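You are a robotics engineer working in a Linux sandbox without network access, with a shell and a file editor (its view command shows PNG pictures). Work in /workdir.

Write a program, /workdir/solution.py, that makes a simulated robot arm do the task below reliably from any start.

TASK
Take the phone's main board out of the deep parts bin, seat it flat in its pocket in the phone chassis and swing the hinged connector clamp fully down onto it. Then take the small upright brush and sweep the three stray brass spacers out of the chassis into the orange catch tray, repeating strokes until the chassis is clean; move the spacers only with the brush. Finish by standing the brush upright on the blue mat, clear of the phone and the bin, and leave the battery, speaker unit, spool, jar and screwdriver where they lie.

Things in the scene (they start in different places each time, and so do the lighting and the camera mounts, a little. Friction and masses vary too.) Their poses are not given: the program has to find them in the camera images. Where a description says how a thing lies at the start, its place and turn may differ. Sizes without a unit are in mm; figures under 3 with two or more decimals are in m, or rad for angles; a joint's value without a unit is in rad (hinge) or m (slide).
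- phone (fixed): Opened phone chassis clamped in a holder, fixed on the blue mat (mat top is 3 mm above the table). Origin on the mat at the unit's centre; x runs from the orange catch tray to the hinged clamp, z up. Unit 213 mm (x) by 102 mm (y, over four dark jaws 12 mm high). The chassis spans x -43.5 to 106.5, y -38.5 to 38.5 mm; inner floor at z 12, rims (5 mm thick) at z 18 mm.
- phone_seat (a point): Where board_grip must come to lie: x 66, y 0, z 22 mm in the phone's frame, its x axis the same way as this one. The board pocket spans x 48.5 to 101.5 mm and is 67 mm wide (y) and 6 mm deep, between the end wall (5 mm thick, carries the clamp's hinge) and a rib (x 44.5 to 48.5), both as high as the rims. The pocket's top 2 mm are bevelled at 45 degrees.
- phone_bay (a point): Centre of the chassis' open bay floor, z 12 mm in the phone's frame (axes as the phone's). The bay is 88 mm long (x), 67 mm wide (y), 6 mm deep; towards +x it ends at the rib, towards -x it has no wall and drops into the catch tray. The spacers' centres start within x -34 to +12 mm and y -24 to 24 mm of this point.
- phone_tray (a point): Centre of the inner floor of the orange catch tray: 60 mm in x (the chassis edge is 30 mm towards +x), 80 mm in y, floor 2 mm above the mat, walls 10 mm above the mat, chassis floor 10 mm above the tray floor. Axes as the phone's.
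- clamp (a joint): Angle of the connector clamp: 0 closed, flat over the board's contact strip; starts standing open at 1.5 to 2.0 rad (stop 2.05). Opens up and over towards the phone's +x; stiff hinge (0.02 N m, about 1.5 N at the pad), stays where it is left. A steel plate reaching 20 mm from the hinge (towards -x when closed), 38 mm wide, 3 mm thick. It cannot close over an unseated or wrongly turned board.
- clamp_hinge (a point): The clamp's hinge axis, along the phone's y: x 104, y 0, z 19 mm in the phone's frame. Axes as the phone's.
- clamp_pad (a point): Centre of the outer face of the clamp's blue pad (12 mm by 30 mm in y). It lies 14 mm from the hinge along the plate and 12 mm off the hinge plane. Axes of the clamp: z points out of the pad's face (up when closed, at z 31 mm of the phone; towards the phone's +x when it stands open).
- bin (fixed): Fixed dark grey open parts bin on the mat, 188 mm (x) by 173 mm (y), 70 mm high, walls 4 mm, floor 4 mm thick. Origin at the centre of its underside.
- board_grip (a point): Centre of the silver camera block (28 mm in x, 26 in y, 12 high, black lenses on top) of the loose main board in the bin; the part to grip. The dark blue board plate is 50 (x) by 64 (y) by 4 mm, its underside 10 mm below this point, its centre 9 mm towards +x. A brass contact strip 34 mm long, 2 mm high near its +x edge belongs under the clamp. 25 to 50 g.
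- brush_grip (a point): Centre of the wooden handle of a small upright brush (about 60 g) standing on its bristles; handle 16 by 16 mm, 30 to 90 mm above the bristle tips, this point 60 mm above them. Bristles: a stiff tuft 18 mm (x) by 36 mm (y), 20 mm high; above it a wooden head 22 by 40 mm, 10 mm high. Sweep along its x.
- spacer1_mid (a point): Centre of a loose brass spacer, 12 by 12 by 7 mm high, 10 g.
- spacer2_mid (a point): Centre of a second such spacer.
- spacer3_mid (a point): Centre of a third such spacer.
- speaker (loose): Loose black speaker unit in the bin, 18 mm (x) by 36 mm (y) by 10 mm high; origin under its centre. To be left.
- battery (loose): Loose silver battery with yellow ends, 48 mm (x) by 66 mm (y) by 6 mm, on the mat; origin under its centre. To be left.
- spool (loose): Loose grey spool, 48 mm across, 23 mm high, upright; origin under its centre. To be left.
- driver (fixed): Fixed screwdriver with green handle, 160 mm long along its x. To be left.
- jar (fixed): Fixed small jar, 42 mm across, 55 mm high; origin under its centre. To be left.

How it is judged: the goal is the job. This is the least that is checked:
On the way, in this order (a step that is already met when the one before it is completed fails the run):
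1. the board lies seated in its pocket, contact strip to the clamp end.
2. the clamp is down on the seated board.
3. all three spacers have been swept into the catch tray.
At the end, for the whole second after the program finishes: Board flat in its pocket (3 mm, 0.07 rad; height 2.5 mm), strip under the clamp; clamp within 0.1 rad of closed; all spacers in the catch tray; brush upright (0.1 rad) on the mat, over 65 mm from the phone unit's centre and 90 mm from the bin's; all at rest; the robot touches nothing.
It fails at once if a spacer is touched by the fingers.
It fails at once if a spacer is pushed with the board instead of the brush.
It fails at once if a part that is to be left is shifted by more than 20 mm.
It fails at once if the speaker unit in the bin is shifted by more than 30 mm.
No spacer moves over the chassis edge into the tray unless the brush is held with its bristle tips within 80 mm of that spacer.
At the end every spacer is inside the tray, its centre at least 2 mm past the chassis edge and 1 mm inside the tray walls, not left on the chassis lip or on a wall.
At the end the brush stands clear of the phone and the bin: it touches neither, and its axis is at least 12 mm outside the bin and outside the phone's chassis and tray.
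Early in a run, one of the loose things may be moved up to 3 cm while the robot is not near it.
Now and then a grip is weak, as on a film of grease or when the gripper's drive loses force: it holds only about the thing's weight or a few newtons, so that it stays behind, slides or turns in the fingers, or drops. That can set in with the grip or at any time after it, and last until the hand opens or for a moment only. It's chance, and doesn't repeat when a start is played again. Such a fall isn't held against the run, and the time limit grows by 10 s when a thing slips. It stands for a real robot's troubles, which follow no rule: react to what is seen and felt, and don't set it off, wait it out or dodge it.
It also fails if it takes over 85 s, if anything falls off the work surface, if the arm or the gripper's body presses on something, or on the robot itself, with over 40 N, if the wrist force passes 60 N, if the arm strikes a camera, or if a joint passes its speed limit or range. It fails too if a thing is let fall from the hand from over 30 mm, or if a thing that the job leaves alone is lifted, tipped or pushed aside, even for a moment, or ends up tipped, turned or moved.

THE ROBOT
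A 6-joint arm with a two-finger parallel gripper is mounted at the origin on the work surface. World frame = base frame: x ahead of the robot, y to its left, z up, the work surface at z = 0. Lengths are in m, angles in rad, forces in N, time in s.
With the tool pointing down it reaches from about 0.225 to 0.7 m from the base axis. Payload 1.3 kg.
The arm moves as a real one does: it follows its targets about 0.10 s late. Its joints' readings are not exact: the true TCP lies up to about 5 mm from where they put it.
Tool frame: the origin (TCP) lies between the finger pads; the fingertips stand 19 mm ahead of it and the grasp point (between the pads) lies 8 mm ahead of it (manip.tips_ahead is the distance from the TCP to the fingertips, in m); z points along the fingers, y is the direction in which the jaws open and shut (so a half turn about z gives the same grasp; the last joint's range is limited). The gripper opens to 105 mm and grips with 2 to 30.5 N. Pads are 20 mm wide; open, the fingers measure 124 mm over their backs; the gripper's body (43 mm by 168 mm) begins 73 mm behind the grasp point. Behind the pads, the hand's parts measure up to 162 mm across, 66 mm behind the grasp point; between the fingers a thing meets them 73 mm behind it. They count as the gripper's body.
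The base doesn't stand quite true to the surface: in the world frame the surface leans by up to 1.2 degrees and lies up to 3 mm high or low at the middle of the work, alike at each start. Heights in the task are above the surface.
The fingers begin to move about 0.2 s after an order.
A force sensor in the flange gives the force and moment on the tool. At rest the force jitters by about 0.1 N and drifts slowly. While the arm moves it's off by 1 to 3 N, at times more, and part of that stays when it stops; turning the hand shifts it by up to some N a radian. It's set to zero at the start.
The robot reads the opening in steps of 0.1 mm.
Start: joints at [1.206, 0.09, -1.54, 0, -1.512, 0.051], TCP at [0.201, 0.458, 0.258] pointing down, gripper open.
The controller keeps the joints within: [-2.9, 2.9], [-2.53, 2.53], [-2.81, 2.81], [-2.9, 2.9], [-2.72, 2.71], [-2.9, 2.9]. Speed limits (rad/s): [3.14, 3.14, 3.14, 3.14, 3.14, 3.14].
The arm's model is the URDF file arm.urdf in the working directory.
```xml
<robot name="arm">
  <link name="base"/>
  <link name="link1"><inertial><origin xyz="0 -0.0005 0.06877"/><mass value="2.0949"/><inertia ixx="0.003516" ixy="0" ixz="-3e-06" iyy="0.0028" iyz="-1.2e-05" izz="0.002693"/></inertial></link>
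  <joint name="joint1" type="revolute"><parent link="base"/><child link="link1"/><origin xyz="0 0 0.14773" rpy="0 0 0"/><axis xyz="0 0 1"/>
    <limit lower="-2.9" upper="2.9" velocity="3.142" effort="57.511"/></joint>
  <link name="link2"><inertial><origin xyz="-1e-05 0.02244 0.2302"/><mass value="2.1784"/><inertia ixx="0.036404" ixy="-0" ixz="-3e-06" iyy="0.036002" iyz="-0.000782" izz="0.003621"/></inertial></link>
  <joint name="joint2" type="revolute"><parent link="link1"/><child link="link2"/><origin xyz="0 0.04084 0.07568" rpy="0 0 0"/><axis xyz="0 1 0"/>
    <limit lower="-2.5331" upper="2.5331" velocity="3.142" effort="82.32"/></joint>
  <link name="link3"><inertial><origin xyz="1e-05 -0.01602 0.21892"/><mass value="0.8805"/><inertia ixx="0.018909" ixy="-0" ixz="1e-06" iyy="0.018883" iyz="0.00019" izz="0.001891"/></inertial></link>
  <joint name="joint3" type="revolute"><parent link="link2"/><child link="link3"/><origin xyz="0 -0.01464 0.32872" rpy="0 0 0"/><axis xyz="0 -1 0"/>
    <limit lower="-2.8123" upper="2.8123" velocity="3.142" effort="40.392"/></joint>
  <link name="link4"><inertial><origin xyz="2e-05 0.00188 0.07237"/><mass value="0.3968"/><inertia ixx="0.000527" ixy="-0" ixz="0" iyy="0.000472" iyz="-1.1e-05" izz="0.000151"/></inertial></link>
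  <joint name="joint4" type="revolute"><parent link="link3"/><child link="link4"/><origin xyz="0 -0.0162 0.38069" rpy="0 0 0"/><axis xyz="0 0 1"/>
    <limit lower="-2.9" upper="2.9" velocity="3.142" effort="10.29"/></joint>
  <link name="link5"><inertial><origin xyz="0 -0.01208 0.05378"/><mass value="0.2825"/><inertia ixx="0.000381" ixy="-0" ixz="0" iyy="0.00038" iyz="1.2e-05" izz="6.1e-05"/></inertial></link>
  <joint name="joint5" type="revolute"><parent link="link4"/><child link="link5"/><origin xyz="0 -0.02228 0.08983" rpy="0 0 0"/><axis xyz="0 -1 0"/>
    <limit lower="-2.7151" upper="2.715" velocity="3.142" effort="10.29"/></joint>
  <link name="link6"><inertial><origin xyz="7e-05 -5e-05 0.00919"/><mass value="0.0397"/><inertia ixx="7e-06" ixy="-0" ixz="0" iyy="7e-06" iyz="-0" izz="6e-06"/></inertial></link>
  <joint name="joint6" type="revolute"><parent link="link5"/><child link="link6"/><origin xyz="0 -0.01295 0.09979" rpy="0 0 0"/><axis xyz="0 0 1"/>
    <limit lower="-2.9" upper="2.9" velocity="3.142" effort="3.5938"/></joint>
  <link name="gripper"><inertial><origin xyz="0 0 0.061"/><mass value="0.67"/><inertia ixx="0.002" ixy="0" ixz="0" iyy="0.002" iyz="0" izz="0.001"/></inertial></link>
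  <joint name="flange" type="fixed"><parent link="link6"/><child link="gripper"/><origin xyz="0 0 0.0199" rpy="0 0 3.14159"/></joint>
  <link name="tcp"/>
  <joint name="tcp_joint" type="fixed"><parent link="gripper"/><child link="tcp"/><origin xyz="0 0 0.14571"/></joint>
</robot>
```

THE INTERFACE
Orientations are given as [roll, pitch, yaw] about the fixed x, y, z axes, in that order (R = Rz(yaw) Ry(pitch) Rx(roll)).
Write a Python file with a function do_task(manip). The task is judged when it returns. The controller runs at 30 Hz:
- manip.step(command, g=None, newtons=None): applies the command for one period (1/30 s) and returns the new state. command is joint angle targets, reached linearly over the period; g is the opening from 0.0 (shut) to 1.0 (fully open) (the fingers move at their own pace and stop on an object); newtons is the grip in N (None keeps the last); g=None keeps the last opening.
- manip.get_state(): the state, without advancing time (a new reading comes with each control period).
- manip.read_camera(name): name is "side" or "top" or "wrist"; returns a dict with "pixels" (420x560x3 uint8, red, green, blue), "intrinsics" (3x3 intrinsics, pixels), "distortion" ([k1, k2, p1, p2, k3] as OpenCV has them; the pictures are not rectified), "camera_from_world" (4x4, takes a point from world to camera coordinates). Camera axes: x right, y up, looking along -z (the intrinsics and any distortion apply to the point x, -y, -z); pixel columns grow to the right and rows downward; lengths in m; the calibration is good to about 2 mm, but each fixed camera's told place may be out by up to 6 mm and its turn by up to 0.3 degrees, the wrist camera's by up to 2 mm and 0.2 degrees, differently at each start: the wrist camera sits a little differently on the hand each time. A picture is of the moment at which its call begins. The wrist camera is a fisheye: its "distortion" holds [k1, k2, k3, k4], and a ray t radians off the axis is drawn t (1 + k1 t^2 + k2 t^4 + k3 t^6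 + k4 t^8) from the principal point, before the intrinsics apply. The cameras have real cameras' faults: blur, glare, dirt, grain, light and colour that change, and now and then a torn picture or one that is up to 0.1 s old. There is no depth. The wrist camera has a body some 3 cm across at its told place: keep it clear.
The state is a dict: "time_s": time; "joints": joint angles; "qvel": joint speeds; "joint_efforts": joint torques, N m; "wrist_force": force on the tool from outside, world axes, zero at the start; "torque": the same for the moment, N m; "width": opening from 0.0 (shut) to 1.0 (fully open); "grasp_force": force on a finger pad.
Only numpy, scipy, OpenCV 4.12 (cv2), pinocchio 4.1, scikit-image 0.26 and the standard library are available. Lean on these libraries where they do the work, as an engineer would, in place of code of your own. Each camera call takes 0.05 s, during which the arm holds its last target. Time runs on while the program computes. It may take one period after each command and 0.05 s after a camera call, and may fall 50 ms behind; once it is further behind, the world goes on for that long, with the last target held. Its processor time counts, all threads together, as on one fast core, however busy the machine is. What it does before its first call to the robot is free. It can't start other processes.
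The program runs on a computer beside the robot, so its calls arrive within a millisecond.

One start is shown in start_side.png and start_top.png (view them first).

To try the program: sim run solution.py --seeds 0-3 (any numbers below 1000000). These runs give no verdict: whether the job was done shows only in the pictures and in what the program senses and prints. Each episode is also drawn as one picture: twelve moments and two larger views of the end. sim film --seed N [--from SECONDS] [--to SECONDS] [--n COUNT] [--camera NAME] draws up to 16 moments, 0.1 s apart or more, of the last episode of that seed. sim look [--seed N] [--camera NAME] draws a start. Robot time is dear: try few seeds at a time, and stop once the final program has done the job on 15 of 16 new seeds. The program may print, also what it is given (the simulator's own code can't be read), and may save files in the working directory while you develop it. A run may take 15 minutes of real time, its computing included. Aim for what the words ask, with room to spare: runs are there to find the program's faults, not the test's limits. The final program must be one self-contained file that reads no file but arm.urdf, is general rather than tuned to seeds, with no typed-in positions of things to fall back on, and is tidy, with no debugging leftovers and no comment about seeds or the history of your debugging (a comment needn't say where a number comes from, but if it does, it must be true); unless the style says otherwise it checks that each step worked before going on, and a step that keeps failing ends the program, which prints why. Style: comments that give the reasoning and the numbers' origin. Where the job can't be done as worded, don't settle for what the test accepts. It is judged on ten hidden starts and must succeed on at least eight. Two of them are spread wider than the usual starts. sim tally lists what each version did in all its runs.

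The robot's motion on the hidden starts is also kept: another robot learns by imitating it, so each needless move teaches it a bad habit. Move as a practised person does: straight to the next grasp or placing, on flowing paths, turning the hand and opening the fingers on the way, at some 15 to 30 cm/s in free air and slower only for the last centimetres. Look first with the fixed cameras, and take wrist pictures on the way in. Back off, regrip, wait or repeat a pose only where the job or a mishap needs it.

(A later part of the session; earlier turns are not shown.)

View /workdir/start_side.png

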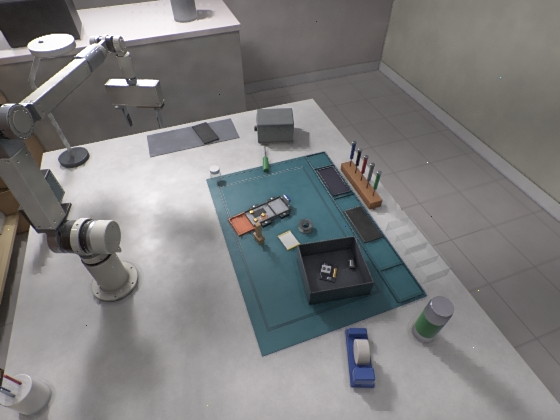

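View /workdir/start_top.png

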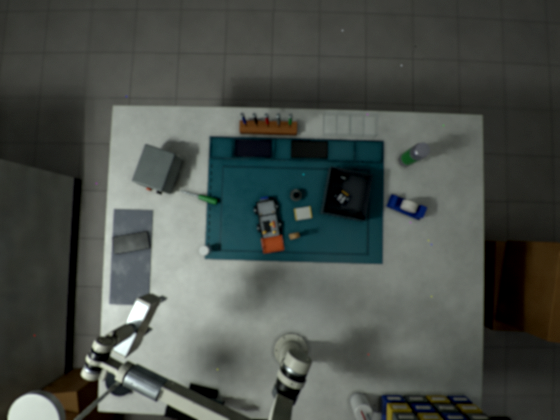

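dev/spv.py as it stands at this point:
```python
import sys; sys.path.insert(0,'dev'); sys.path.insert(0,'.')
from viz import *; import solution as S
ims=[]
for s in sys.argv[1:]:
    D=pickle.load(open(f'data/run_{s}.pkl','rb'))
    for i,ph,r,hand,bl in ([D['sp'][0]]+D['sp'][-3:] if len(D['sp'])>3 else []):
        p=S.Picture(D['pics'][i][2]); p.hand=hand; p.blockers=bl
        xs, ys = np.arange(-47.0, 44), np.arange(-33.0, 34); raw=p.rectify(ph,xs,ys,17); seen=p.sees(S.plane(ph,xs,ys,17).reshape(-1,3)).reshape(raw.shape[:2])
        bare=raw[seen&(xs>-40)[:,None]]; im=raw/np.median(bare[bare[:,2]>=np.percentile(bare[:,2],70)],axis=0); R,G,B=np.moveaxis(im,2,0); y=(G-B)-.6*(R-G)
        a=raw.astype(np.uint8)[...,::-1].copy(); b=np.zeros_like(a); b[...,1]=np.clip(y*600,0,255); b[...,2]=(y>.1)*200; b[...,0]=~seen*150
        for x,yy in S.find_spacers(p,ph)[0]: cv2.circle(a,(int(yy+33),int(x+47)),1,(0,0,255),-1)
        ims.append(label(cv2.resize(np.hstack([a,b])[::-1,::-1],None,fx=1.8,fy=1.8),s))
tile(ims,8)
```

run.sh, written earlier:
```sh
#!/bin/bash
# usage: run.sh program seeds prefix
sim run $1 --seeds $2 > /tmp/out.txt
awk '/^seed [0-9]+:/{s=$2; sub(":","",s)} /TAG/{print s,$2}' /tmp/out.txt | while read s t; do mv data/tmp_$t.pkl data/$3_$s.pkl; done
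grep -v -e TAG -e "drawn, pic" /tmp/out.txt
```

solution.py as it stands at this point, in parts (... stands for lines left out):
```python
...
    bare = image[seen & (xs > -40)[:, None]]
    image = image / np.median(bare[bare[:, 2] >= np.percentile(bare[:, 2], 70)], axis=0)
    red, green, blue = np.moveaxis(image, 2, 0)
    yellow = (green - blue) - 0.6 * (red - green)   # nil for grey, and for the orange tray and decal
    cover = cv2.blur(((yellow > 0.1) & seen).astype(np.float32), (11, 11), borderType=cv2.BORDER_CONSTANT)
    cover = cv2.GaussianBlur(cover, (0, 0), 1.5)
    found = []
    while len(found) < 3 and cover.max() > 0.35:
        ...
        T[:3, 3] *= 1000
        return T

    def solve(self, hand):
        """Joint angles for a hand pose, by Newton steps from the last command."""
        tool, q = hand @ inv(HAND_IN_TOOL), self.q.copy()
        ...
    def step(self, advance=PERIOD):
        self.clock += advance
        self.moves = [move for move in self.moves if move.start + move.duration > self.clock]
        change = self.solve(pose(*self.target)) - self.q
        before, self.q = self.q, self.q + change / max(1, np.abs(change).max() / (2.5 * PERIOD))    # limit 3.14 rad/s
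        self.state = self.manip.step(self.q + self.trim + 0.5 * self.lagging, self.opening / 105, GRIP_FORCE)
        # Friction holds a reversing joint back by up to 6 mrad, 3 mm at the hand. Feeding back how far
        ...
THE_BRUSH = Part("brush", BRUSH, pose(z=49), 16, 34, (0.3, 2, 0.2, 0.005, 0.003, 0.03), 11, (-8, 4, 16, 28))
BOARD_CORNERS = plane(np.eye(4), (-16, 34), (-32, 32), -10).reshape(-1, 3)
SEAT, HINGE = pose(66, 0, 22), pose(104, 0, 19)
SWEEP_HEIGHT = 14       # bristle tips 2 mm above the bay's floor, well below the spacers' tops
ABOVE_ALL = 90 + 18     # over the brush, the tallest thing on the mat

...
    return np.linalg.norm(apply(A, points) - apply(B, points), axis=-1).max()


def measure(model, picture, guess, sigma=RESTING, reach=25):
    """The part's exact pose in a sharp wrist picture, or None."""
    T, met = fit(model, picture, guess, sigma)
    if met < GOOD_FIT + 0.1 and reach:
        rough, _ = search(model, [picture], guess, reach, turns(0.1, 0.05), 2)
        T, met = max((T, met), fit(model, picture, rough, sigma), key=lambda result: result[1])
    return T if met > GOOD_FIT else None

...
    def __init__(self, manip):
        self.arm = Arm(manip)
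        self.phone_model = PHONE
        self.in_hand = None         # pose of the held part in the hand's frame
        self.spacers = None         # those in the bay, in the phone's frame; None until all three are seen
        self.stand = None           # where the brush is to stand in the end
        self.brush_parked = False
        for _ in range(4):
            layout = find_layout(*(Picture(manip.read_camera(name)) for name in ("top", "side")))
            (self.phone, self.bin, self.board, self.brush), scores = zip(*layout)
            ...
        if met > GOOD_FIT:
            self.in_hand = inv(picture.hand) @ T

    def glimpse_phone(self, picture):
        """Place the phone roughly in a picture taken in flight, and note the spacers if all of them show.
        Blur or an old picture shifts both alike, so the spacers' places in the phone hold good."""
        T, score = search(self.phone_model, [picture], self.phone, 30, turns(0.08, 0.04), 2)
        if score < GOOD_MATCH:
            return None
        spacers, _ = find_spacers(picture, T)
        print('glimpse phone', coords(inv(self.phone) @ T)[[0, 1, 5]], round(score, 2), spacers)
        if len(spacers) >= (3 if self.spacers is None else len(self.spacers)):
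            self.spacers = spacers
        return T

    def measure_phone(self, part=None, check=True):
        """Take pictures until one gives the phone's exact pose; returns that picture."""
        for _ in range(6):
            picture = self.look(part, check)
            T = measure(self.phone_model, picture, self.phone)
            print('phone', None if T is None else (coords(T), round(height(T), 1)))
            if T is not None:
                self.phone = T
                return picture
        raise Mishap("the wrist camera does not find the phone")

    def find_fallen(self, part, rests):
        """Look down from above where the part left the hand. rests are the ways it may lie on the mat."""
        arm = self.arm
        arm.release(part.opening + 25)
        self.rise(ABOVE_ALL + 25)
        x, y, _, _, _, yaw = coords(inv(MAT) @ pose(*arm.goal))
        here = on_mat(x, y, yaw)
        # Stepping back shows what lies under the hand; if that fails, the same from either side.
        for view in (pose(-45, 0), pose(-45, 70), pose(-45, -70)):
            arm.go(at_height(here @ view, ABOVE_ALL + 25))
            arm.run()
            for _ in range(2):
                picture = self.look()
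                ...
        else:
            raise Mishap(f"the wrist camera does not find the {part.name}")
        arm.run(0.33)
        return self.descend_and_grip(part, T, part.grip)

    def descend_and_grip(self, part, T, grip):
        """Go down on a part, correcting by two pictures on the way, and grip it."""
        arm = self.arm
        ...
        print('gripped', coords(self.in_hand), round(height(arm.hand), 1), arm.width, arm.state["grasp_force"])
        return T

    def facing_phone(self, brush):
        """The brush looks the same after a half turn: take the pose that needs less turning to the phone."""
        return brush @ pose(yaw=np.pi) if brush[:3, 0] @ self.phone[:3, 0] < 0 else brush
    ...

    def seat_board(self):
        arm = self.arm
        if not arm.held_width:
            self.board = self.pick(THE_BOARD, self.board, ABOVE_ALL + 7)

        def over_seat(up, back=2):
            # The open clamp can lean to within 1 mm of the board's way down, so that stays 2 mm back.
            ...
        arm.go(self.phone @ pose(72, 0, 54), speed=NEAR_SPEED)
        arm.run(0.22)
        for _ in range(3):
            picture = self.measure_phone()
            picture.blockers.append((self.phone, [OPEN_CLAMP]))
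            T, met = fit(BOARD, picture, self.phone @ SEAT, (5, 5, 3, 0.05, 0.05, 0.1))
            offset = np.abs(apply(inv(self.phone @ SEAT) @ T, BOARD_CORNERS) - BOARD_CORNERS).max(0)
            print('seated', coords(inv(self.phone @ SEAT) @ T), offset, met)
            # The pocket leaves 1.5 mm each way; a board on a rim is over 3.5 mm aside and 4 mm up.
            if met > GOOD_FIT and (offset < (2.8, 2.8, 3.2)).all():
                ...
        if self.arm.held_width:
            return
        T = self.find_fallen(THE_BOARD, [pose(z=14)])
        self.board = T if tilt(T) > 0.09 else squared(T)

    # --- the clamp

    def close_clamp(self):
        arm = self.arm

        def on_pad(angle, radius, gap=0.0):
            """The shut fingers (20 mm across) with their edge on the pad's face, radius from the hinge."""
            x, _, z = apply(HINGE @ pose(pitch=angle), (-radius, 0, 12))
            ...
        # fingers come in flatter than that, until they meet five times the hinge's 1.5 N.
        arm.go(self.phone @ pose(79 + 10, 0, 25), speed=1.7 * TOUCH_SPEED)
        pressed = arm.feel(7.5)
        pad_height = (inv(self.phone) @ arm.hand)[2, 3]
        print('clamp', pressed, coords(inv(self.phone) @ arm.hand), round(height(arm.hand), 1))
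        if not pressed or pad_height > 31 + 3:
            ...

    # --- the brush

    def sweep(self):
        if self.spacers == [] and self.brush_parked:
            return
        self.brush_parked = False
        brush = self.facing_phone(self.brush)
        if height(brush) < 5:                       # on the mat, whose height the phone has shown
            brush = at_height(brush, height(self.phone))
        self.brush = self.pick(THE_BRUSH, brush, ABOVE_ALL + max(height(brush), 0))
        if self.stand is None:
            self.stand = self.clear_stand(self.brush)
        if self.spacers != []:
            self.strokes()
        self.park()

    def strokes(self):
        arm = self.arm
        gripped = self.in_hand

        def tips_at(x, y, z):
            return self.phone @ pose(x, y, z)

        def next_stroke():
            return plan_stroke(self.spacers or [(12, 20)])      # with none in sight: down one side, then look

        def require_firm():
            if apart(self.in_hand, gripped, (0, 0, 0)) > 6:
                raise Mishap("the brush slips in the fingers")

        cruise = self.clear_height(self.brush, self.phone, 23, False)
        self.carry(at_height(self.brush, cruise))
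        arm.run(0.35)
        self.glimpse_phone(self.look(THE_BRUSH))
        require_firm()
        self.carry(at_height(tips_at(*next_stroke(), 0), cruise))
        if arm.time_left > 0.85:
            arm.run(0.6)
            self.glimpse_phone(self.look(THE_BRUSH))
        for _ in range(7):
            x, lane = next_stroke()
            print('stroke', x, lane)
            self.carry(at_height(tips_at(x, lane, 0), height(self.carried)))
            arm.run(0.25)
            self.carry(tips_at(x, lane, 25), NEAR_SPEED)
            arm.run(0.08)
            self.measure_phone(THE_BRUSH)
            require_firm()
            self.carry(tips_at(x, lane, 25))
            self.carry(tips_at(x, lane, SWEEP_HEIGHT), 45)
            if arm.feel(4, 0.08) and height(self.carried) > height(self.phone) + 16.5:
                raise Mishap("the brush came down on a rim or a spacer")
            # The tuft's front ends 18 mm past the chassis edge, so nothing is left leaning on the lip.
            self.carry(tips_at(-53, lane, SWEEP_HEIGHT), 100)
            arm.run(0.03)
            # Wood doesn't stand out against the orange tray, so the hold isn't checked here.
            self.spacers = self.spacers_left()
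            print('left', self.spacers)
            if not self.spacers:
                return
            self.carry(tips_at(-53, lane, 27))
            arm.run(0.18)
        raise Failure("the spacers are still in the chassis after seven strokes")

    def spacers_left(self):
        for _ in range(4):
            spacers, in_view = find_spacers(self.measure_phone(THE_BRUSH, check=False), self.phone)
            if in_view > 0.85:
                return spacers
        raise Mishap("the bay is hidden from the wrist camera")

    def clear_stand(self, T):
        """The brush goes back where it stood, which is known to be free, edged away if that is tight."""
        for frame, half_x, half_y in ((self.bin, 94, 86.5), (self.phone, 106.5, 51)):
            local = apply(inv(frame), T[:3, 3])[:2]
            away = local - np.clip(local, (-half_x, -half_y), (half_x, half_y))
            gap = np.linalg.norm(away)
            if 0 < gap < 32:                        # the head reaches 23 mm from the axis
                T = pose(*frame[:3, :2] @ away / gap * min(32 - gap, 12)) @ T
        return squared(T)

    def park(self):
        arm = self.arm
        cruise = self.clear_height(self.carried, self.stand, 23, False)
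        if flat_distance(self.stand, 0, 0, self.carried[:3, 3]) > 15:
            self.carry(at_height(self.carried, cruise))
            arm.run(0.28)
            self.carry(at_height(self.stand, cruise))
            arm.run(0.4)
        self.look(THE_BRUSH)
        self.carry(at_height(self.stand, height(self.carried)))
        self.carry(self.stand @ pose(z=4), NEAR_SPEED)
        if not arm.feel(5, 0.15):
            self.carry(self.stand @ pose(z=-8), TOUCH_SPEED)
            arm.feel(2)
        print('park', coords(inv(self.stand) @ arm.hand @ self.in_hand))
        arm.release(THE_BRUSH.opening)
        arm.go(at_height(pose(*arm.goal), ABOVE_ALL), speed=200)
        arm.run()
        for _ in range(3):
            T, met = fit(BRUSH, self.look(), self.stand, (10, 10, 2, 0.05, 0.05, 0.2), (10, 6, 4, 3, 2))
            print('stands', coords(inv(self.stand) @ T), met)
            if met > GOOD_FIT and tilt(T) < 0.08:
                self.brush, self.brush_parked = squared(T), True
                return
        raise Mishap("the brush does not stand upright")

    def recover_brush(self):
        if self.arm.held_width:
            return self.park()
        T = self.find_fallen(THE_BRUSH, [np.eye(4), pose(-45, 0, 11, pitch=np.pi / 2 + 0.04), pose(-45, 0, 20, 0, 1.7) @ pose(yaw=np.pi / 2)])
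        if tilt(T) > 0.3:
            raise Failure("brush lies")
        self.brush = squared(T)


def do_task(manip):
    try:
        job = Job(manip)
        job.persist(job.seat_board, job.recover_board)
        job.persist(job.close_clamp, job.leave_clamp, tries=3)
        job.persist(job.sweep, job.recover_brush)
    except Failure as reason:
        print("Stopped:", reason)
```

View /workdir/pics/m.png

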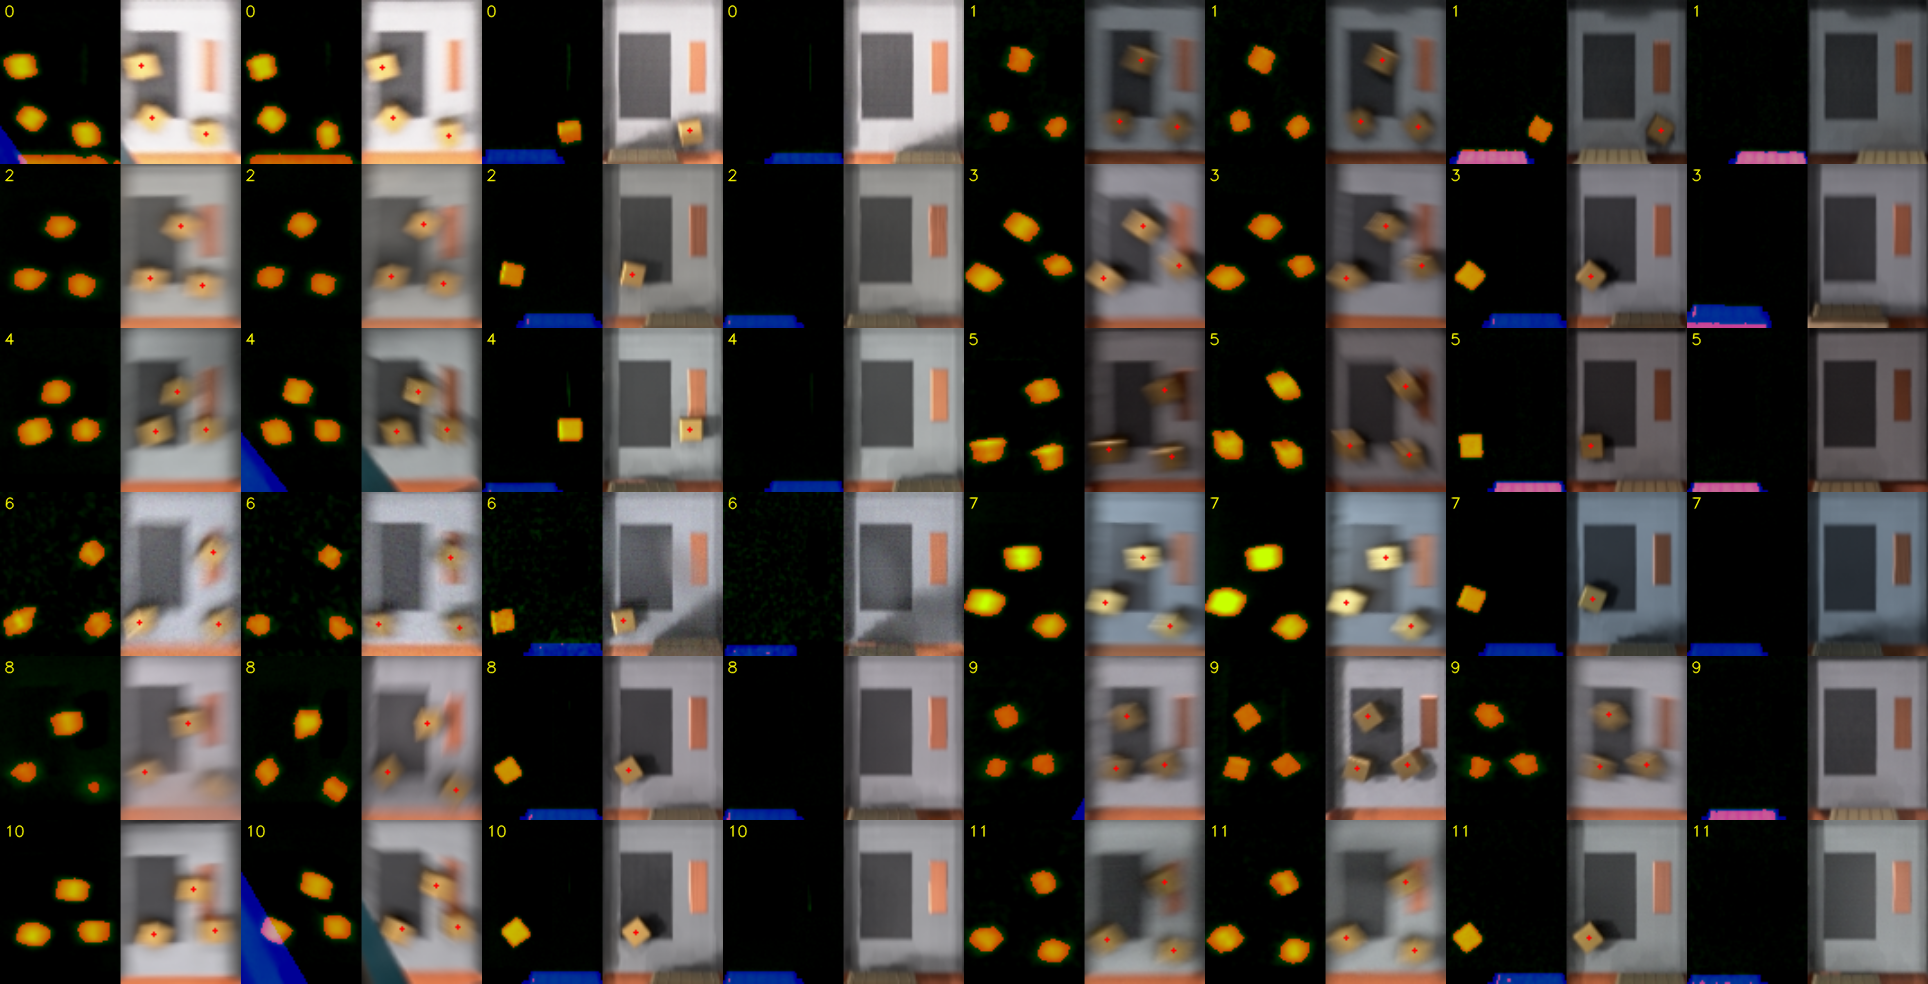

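```bash
cd /workdir; cp solution.py dev/v2.py; python3 - <<'E'
s=open('solution.py').read()
def rep(a,b):
    global s
    assert s.count(a)==1,(s.count(a),a)
    s=s.replace(a,b)
def between(a,b,new):
    global s
    i=s.index(a); j=s.index(b,i) if b else len(s); s=s[:i]+new+s[j:]
between("    yellow = (green","    cover = cv2.GaussianBlur",'''    yellow = cv2.GaussianBlur((green - blue) - 0.6 * (red - green), (0, 0), 1.0)    # brass gives 0.15 to 0.4
    # Orange gives nil unless overexposed. A spacer covers under half of tray edge or decal, so what
    # most of each shows is taken off.
    for orange in (np.outer(xs < -39, ys < 99), np.outer(np.abs(xs - 3) < 19, np.abs(ys + 20) < 5)):
        if (orange & seen).any():
            yellow[orange] -= max(np.percentile(yellow[orange & seen], 45), 0)
    cover = cv2.blur(((yellow > 0.07) & seen).astype(np.float32), (11, 11), borderType=cv2.BORDER_CONSTANT)
''')
between("    def solve(self","    @property\n    def hand",'''    def solve(self, hand, q):
        """Joint angles for a hand pose by Newton steps from q, or None if it is out of reach."""
        tool = hand @ inv(HAND_IN_TOOL)
        for _ in range(12):
            T = self.forward(q)
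            error = np.r_[(tool[:3, 3] - T[:3, 3]) / 1000, pin.log3(tool[:3, :3] @ T[:3, :3].T)]
            if np.abs(error).max() < 1e-5:
                return q if (np.abs(q) < self.model.upperPositionLimit - 0.03).all() else None
            J = pin.computeFrameJacobian(self.model, self.data, q, self.tcp, pin.LOCAL_WORLD_ALIGNED)
            q = q + np.linalg.solve(J.T @ J + 1e-5 * np.eye(6), J.T @ error)
        return None

    def can_follow(self, *path):
        """Whether the hand can go through these poses, well clear of a stretched elbow or straight wrist."""
        q, points = self.q, [self.goal] + [coords(T) for T in path]
        for a, b in zip(points, points[1:]):
            for point in np.linspace(a, b, 12):
                q = self.solve(pose(*point), q)
                if q is None or abs(q[2]) < 0.35 or abs(q[4]) < 0.35:
                    return False
        return True

''')
rep("        change = self.solve(pose(*self.target)) - self.q\n","""        q = self.solve(pose(*self.target), self.q)
        if q is None:
            raise Failure(f"the hand cannot reach {np.round(self.target, 2)}")
        change = q - self.q
""")
between("    def glimpse_phone","    def find_fallen",'''    def glimpse_phone(self, picture):
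        """Place the phone roughly in a picture taken in flight, and note the spacers if all of them show.
        Blur or an old picture shifts both alike, so the spacers' places in the phone hold good."""
        T, score = search(self.phone_model, [picture], self.phone, 30, turns(0.08, 0.04), 2)
        if score < GOOD_MATCH:
            return None
        spacers, _ = find_spacers(picture, T)
        print('glimpse phone', coords(inv(self.phone) @ T)[[0, 1, 5]], round(score, 2), spacers)
        if len(spacers) >= (3 if self.spacers is None else len(self.spacers)):
            self.spacers = spacers
        return T

    def sight_phone(self, part=None, check=True):
        """Take pictures until the phone's edges fit in one; returns it and the phone's pose in it."""
        for _ in range(6):
            picture = self.look(part, check)
            T = measure(self.phone_model, picture, self.phone)
            print('phone', None if T is None else (coords(T), round(height(T), 1)))
            if T is not None:
                return picture, T
        raise Mishap("the wrist camera does not find the phone")

    def measure_phone(self, part):
        """Update the phone's pose. It is fixed, so a result that jumps came from an old or torn picture,
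        or the one before did: then look again."""
        for _ in range(3):
            _, T = self.sight_phone(part)
            jumped = bool(self.phone_heights) and apart(at_height(T, 0), at_height(self.phone, 0), SEAT[:3, 3]) > 1.8
            self.phone_heights.append(height(T))
            self.phone = at_height(T, np.median([0.0] + self.phone_heights))
            if not jumped:
                break

''')
rep("        self.in_hand = None ","        self.phone_heights = []     # above the nominal mat, as the wrist camera has measured it\n        self.in_hand = None ")
rep("        self.brush_parked = False\n        for","        self.refuge = None          # nearest spot known to be free to set the brush down on\n        self.brush_parked = False\n        for")
rep('''        # Stepping back shows what lies under the hand; if that fails, the same from either side.
        for view in (pose(-45, 0), pose(-45, 70), pose(-45, -70)):''','''        for view in (pose(), pose(-60, 70), pose(-60, -70)):    # the others show what the hand hides''')
rep("        return self.descend_and_grip(part, T, part.grip)\n","        return self.descend_and_grip(part, T)\n")
between("    def descend_and_grip","    def facing_phone",'''    def descend_and_grip(self, part, T):
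        """Go down on a part that lies square, correcting by two pictures on the way, and grip it."""
        arm = self.arm
        arm.go(T @ part.grip, speed=200)
        measured = False
        for left in (0.45, 0.15, 0, 0, 0):
            arm.run(left)
            seen = measure(part.model, arm.look(), T)
            print('measure', part.name, None if seen is None else (coords(seen), round(height(seen), 1)))
            if seen is not None:
                # One picture gives a small part's bearing much better than its distance, and blur makes it
                # look nearer. So it is put on the line of sight at the height it should have; only the
                # crisp board, in the last and slow picture, has a say in that.
                trust = 0.4 if part is THE_BOARD and left < 0.2 else 0
                sight = seen[:3, 3] - (arm.hand @ inv(arm.hand_in_camera))[:3, 3]
                T = pose(*sight * (1 - trust) * (height(T) - height(seen)) / sight[2]) @ seen
                arm.go(T @ part.grip)
                measured = True
            if measured and left < 0.2:
                break
        else:
            raise Mishap(f"the wrist camera loses sight of the {part.name}")
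        arm.run(0.3)                                # the fingers take 0.3 s from the order to the part
        self.close_on(part, T)
        return T

    def pick_askew(self, part, T, grip):
        """Grip a part that has fallen and lies at a slant: measure it from a standstill, then feel down."""
        arm = self.arm
        arm.opening = part.opening
        arm.go(at_height(T @ grip, height(pose(*arm.goal))))
        arm.run(0.2)
        arm.go(T @ grip @ pose(z=30), speed=NEAR_SPEED)
        arm.run()
        arm.wait(0.15)
        seen, met = fit(part.model, arm.look(), T, (10, 10, 10, 0.1, 0.1, 0.1), (10, 6, 4, 3, 2, 2))
        print('askew', coords(seen), met)
        if met < GOOD_FIT:
            raise Mishap(f"the wrist camera loses sight of the {part.name}")
        arm.go(seen @ grip, speed=40)
        arm.feel(4)
        self.close_on(part, seen)

    def close_on(self, part, T):
        arm = self.arm
        arm.grip(part.width)
        if arm.state["grasp_force"] < GRIP_FORCE / 2:           # too weak to carry anything: grip afresh
            arm.release(part.opening)
            arm.grip(part.width)
        self.in_hand = inv(arm.hand) @ T
        print('gripped', coords(self.in_hand), round(height(arm.hand), 1), arm.width, arm.state["grasp_force"])

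''')
rep('''        if not arm.held_width:
            self.board = self.pick(THE_BOARD, self.board, ABOVE_ALL + 7)
''','''        if not arm.held_width:
            self.pick(THE_BOARD, self.board, ABOVE_ALL + 7)
''')
rep('''            picture = self.measure_phone()
            picture.blockers.append((self.phone, [OPEN_CLAMP]))
            T, met = fit(BOARD, picture, self.phone @ SEAT, (5, 5, 3, 0.05, 0.05, 0.1))
            offset = np.abs(apply(inv(self.phone @ SEAT) @ T, BOARD_CORNERS) - BOARD_CORNERS).max(0)
''','''            picture, phone = self.sight_phone()
            picture.blockers.append((phone, [OPEN_CLAMP]))
            T, met = fit(BOARD, picture, phone @ SEAT, (5, 5, 3, 0.05, 0.05, 0.1))
            offset = np.abs(apply(inv(phone @ SEAT) @ T, BOARD_CORNERS) - BOARD_CORNERS).max(0)
''')
rep("print('seated', coords(inv(self.phone @ SEAT) @ T)","print('seated', coords(inv(phone @ SEAT) @ T)")
rep('''        self.board = T if tilt(T) > 0.09 else squared(T)
''','''        # Lying square it is on the mat, the bin's floor or the pocket's: take the nearest of those heights.
        floor = min((0, 4, 12), key=lambda floor: abs(floor + 10 - height(T)))
        if tilt(T) < 0.07 and abs(floor + 10 - height(T)) < 4:
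            self.board = at_height(squared(T), floor + 10)
        else:
            self.pick_askew(THE_BOARD, T, THE_BOARD.grip)
''')
between("        def on_pad(","        pad_height =",'''        def fingers_at(x, z):
            """The shut fingers, 20 mm across, with their lower edge towards the board at x, z."""
            return self.phone @ pose(x + 10, 0, z)

        def on_pad(angle):
            # Rubbing towards the hinge, the fingers would lock the clamp by friction, so they work
            # outwards along the pad as it turns. Beyond upright, their side pushes its outer corner.
            radius = np.interp(angle, (0.45, np.pi / 2), (19.5, 13)) if angle < np.pi / 2 else 20
            x, _, z = apply(HINGE @ pose(pitch=angle), (-radius, 0, 12))
            return fingers_at(x, z if angle < np.pi / 2 else z - 7)

        arm.opening = 0.0
        start = fingers_at(130, 26)                 # 6 mm behind the pad when the clamp is at its stop
        arm.go(at_height(start, height(self.phone) + 54))
        arm.run(0.3)
        arm.go(start, speed=NEAR_SPEED)
        arm.run(0.12)
        arm.go(*map(on_pad, np.linspace(1.95, 0.45, 25)), speed=55)
        arm.run(0.2)
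        # The pad comes down at 45 degrees; the fingers go on a little flatter than that, until they
        # meet five times the hinge's 1.5 N.
        arm.go(fingers_at(78, 26), speed=1.7 * TOUCH_SPEED)
        pressed = arm.feel(7.5)
''')
between("    def sweep(self","def do_task",'''    def sweep(self):
        if self.spacers == [] and self.brush_parked:
            return
        self.brush_parked = False
        brush = self.facing_phone(self.brush)
        if height(brush) < 7:                       # on the mat, whose height the phone has shown
            brush = at_height(brush, height(self.phone))
        self.brush = self.refuge = self.pick(THE_BRUSH, brush, ABOVE_ALL + max(height(brush), 0))
        if self.stand is None:
            self.stand = self.clear_stand(self.brush)
        if self.spacers != []:
            self.strokes()
        self.refuge = self.stand
        self.set_down()
        self.brush_parked = True
        if self.spacers:
            raise Failure("spacers are still in the chassis after seven strokes")

    def strokes(self):
        arm = self.arm
        gripped = self.in_hand

        def tips_at(x, y, z):
            return self.phone @ pose(x, y, z)

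        def next_stroke():
            return plan_stroke(self.spacers or [(12, 20)])      # with none in sight: down one side, then look

        def require_firm():
            if apart(self.in_hand, gripped, (0, 0, 0)) > 6:
                raise Mishap("the brush slips in the fingers")

        # Should the brush stay behind, moving aside would topple it: see it come up first.
        cruise = self.clear_height(self.brush, self.phone, 23, False)
        self.carry(at_height(self.brush, cruise))
        arm.run(arm.time_left - 0.25)
        self.glimpse_phone(self.look(THE_BRUSH))
        require_firm()
        arm.run(0.28)
        self.carry(at_height(tips_at(*next_stroke(), 0), cruise))
        if arm.time_left > 0.85:
            arm.run(0.6)
            self.glimpse_phone(self.look(THE_BRUSH))
        for _ in range(7):
            x, lane = next_stroke()
            print('stroke', x, lane)
            self.carry(at_height(tips_at(x, lane, 0), height(self.carried)))
            arm.run(0.25)
            self.carry(tips_at(x, lane, 25), NEAR_SPEED)
            arm.run(0.08)
            self.measure_phone(THE_BRUSH)
            self.refuge = tips_at(x, lane, 12)
            require_firm()
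            self.carry(tips_at(x, lane, 25))
            self.carry(tips_at(x, lane, SWEEP_HEIGHT), 45)
            if arm.feel(4, 0.08) and height(self.carried) > height(self.phone) + 16.5:
                self.refuge = self.stand
                raise Mishap("the brush came down on a rim or a spacer")
            # The tuft's front ends 18 mm past the chassis edge, so nothing is left leaning on the lip.
            self.carry(tips_at(-53, lane, SWEEP_HEIGHT), 100)
            arm.run(0.03)
            untouched = [spacer for spacer in self.spacers or [] if abs(spacer[1] - lane) > 28]
            self.spacers = self.spacers_left() or untouched     # those cannot have gone, even if unseen
            print('left', self.spacers)
            if not self.spacers:
                return
            self.carry(tips_at(-53, lane, 27))
            arm.run(0.18)

    def spacers_left(self):
        for _ in range(4):
            # Wood doesn't stand out against the orange tray, so the hold isn't checked here.
            spacers, in_view = find_spacers(*self.sight_phone(THE_BRUSH, check=False))
            if in_view > 0.85:
                return spacers
        raise Mishap("the bay is hidden from the wrist camera")

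    def clear_stand(self, T):
        """The brush goes back where it stood, which is known to be free, edged away if that is tight."""
        for frame, half_x, half_y in ((self.bin, 94, 86.5), (self.phone, 106.5, 51)):
            local = apply(inv(frame), T[:3, 3])[:2]
            away = local - np.clip(local, (-half_x, -half_y), (half_x, half_y))
            gap = np.linalg.norm(away)
            if 0 < gap < 32:                        # the head reaches 23 mm from the axis
                T = pose(*frame[:3, :2] @ away / gap * min(32 - gap, 12)) @ T
        return squared(T)

    def set_down(self):
        """Stand the held brush on the refuge, let go, and see that it stays upright."""
        arm, spot = self.arm, self.refuge
        if flat_distance(spot, 0, 0, self.carried[:3, 3]) > 15:
            cruise = max(self.clear_height(self.carried, spot, 23, False), height(self.carried))
            self.carry(at_height(self.carried, cruise))
            arm.run(0.28)
            self.carry(at_height(spot, cruise))
            arm.run(0.4)
        self.look(THE_BRUSH)
        self.carry(at_height(spot, max(height(self.carried), height(spot) + 4)))
        self.carry(spot @ pose(z=4), NEAR_SPEED)
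        if not arm.feel(5, 0.15):
            self.carry(spot @ pose(z=-8), TOUCH_SPEED)
            arm.feel(2)
        print('park', coords(inv(spot) @ arm.hand @ self.in_hand))
        arm.release(THE_BRUSH.opening)
        arm.go(at_height(pose(*arm.goal), ABOVE_ALL + height(spot)), speed=200)
        arm.run()
        for _ in range(3):
            T, met = fit(BRUSH, self.look(), spot, (10, 10, 2, 0.05, 0.05, 0.2), (10, 6, 4, 3, 2))
            print('stands', coords(inv(spot) @ T), met)
            if met > GOOD_FIT and tilt(T) < 0.08:
                self.brush = at_height(squared(T), height(spot))
                return
        raise Mishap("the brush does not stand upright")

    def recover_brush(self):
        """Leave the brush standing and the hand open, so that it can be gripped afresh."""
        if self.arm.held_width:
            return self.set_down()
        T = self.find_fallen(THE_BRUSH, BRUSH_RESTS)
        if tilt(T) < 0.2:
            self.brush = squared(T)
        else:
            self.right_brush(T)

    def right_brush(self, T):
        """Grip the toppled brush with the hand leaning towards the handle's end, and stand it up
        with the hand leaning the other way."""
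        arm = self.arm
        if self.stand is None:
            self.stand = self.clear_stand(self.brush)

        def feasible(hand):
            bulk = apply(hand, HAND_BULK)
            low = apply(inv(MAT), bulk)[:, 2] < 70 + 8
            return hand[2, 2] > 0.6 and not (low & (flat_distance(self.bin, 94, 86.5, bulk) < 20)).any()

        # The handle is square, so the jaws can take whichever pair of its faces stands upright.
        for lean, sign, quarter in itertools.product((0.8, 1.0, 1.2), (1, -1), range(4)):
            grip = pose(z=56, yaw=quarter * np.pi / 2) @ pose(pitch=sign * lean)
            hand, aloft = T @ grip, at_height(T @ grip, 150)
            if abs(hand[2, 1]) > 0.6 or not feasible(hand) or not arm.can_follow(aloft, hand):
                continue
            spots = [self.stand @ pose(yaw=turn) for turn in np.arange(12) * np.pi / 6]
            for spot in sorted(spots, key=lambda spot: abs(coords(spot @ grip)[5] - coords(hand)[5])):
                if arm.can_follow(aloft, at_height(spot @ grip, 150), spot @ grip):
                    print('right', lean, sign, quarter, coords(hand), coords(spot @ grip))
                    self.pick_askew(THE_BRUSH, T, grip)
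                    self.rise(150)
                    self.refuge = spot
                    arm.go(at_height(spot @ inv(self.in_hand), 150))
                    arm.run(0.2)
                    return self.set_down()
        raise Failure("the brush has toppled where the hand cannot right it")


''')
rep("SWEEP_HEIGHT = 14 ",'''# Standing, and lying on the head's broad or narrow side with the handle's end on the mat.
BRUSH_RESTS = [pose(), pose(-45, 0, 12, pitch=np.pi / 2 + 0.05), pose(-45, 0, 26, pitch=np.pi / 2 + 0.2) @ pose(yaw=np.pi / 2)]
# Points along the lower edges of the gripper's body, and on the wrist camera, in the hand's frame.
HAND_BULK = np.vstack([plane(np.eye(4), (-22, 22), np.linspace(-84, 84, 7), 84).reshape(-1, 3), (100, 0, 130)])
SWEEP_HEIGHT = 14 ''')
rep("    if met < GOOD_FIT + 0.1 and reach:\n        rough, _ = search(model, [picture], guess, reach,","    if met < GOOD_FIT + 0.1:\n        rough, _ = search(model, [picture], guess, 25,")
rep("def measure(model, picture, guess, sigma=RESTING, reach=25):","def measure(model, picture, guess):")
s=s.replace("fit(model, picture, guess, sigma)","fit(model, picture, guess, RESTING)").replace("fit(model, picture, rough, sigma)","fit(model, picture, rough, RESTING)")
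open('solution.py','w').write(s)
E
cat > dev/inj.py <<'E'
# Development only: provokes a drop by opening the fingers briefly, to exercise the recoveries.
import json
exec(open('/workdir/dev/rec.py').read().replace('def do_task','def _unused'))
CFG=json.load(open('/workdir/dev/inj.json'))
def do_task(manip):
    z=dict(t0=None,done=False)
    def hook(w,g,n):
        st=w.last; wd=st['width']*105
        if z['t0'] is None and st['grasp_force']>15 and abs(wd-CFG['width'])<2: z['t0']=st['time_s']; z['w']=wd
        if z['t0'] is not None and not z['done']:
            t=st['time_s']-z['t0']-CFG['delay']
            if t>CFG['dur'] or (t>0 and g>0): z['done']=True
            elif t>0:
                if 'said' not in z: z['said']=print('%.2f INJECT'%st['time_s'])
                return ((z['w']+CFG['gap'])/105,n) if CFG['gap'] else (g,2)
        return g,n
    run(manip,hook)
E
python3 dev/spv.py 0 1 2 3 4 5 6 7 8 9 10 11
dev/run.sh dev/rec.py 5-5 run > /tmp/o.txt;  dev/run.sh dev/rec.py 12-14 run >> /tmp/o.txt
cat > dev/g.sh <<'E'
grep -E "^seed|peaks|try|Stopped|touch|seated|clamp|stroke|left|park|stands|wide|None|Error|line|fallen|askew|right|INJ|gripped" /tmp/o.txt | cut -c1-170
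E
sh dev/g.sh
```

View /workdir/pics/m.png

```text
seed 5: ran (23.44 s, 0.14 s of it while the program computed)
  peaks (forces smoothed over 0.04 s; joint_speed as a share of its limit): {'wrist_N': 11.37, 'joint_speed': 0.47}
    4.52 gripped [ 0.308 -0.317  3.215 -0.    -0.002  0.   ] 11.0 25.749286122215874 24.997057914733887
    8.77 touch [ 0.302  0.075  0.692  0.    -0.001  0.   ]
    9.37 seated [0.952 0.195 0.888 0.007 0.004 0.   ] [0.918 0.273 1.179] 0.94
    11.68 clamp True [93.245  0.56  31.528  0.003 -0.01  -0.001] 29.7
    14.22 gripped [  0.527   0.611 -47.574   0.     -0.002   0.001] 45.9 15.810965162764136 24.997555911540985
    15.03 stroke 32.5 -11.5
    17.10 left [array([-22.,  20.])]
    17.28 stroke 1.5 12.5
    19.03 left []
    19.85   wide [-14.368  -1.039 -55.432   0.003   0.316   0.001] 0.73
    20.94 park [ 0.427  0.207 -0.318  0.    -0.001  0.   ]
    21.94 stands [ 1.178 -0.109 -0.012 -0.003  0.004 -0.002] 0.9333333333333333
seed 12: ran (22.8 s, 0.15 s of it while the program computed)
  peaks (forces smoothed over 0.04 s; joint_speed as a share of its limit): {'wrist_N': 8.3, 'joint_speed': 0.46}
    4.18 gripped [ 1.132  0.091  3.664  0.001 -0.004  0.001] 11.2 25.749286122215874 24.993800818920135
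    8.05 touch [ 0.729  0.011  0.559  0.001 -0.002 -0.   ]
    8.68 seated [ 1.172  0.219  0.576 -0.004 -0.013  0.002] [1.368 0.254 1.134] 0.9494949494949495
    10.70 clamp True [95.299  0.181 33.574 -0.     0.001  0.   ] 33.8
    12.93 gripped [  1.03   -0.908 -47.748  -0.     -0.003  -0.001] 48.2 15.810965162764136 24.96438056230545
    13.98 stroke 32.5 2.0
    16.02 left [array([-40.,  -4.]), array([-40.,   8.])]
    16.20 stroke -16.5 2.0
    16.70   wide [  3.709   0.596 -49.55    0.     -0.084  -0.009] 0.96
    17.77 left []
    20.30 park [ 0.203 -0.353 -4.378 -0.001 -0.001 -0.   ]
    21.30 stands [ 1.753 -0.3    0.351  0.001  0.008  0.   ] 0.9791666666666666
seed 13: ran (17.48 s)
  peaks (forces smoothed over 0.04 s; joint_speed as a share of its limit): {'wrist_N': 10.87, 'joint_speed': 0.31}
    4.42 gripped [ 1.326  0.363  3.972  0.002 -0.004  0.   ] 11.2 25.749286122215874 24.97926950454712
    7.98 touch [ 0.598  0.305  1.404  0.001 -0.002  0.   ]
    8.62 seated [ 0.672  0.228  0.584 -0.007 -0.004  0.003] [0.804 0.265 0.922] 0.9130434782608695
    11.03 clamp False [92.387  0.178 29.74   0.003 -0.011 -0.001] 29.7
    11.03 close_clamp, try 1: the clamp is not shut (fingertips at 29.7 mm, its shut pad at 31 mm)
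    13.53 clamp False [91.298  0.264 29.722  0.002 -0.008 -0.   ] 29.7
    13.53 close_clamp, try 2: the clamp is not shut (fingertips at 29.7 mm, its shut pad at 31 mm)
    16.03 clamp False [91.297  0.266 29.72   0.002 -0.008 -0.001] 29.7
    16.03 close_clamp, try 3: the clamp is not shut (fingertips at 29.7 mm, its shut pad at 31 mm)
    16.03 Stopped: close_clamp failed 3 times
seed 14: ran (17.25 s)
  peaks (forces smoothed over 0.04 s; joint_speed as a share of its limit): {'wrist_N': 11.79, 'joint_speed': 0.35}
    4.25 gripped [ 0.57  -0.682  3.73  -0.002 -0.003 -0.   ] 11.0 25.749286122215874 25.00093013048172
    7.75 touch [ 0.648  0.1    0.448 -0.    -0.002  0.   ]
    8.38 seated [ 0.723  0.14   0.47   0.007 -0.002 -0.003] [0.84  0.262 0.765] 0.9391304347826087
    10.80 clamp False [91.779  0.026 29.839  0.    -0.01   0.   ] 29.7
    10.80 close_clamp, try 1: the clamp is not shut (fingertips at 29.8 mm, its shut pad at 31 mm)
    13.30 clamp False [91.309  0.09  29.843  0.001 -0.009 -0.   ] 29.7
    13.30 close_clamp, try 2: the clamp is not shut (fingertips at 29.8 mm, its shut pad at 31 mm)
    15.80 clamp False [91.298  0.027 29.833  0.    -0.009  0.   ] 29.7
    15.80 close_clamp, try 3: the clamp is not shut (fingertips at 29.8 mm, its shut pad at 31 mm)
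    15.80 Stopped: close_clamp failed 3 times
```

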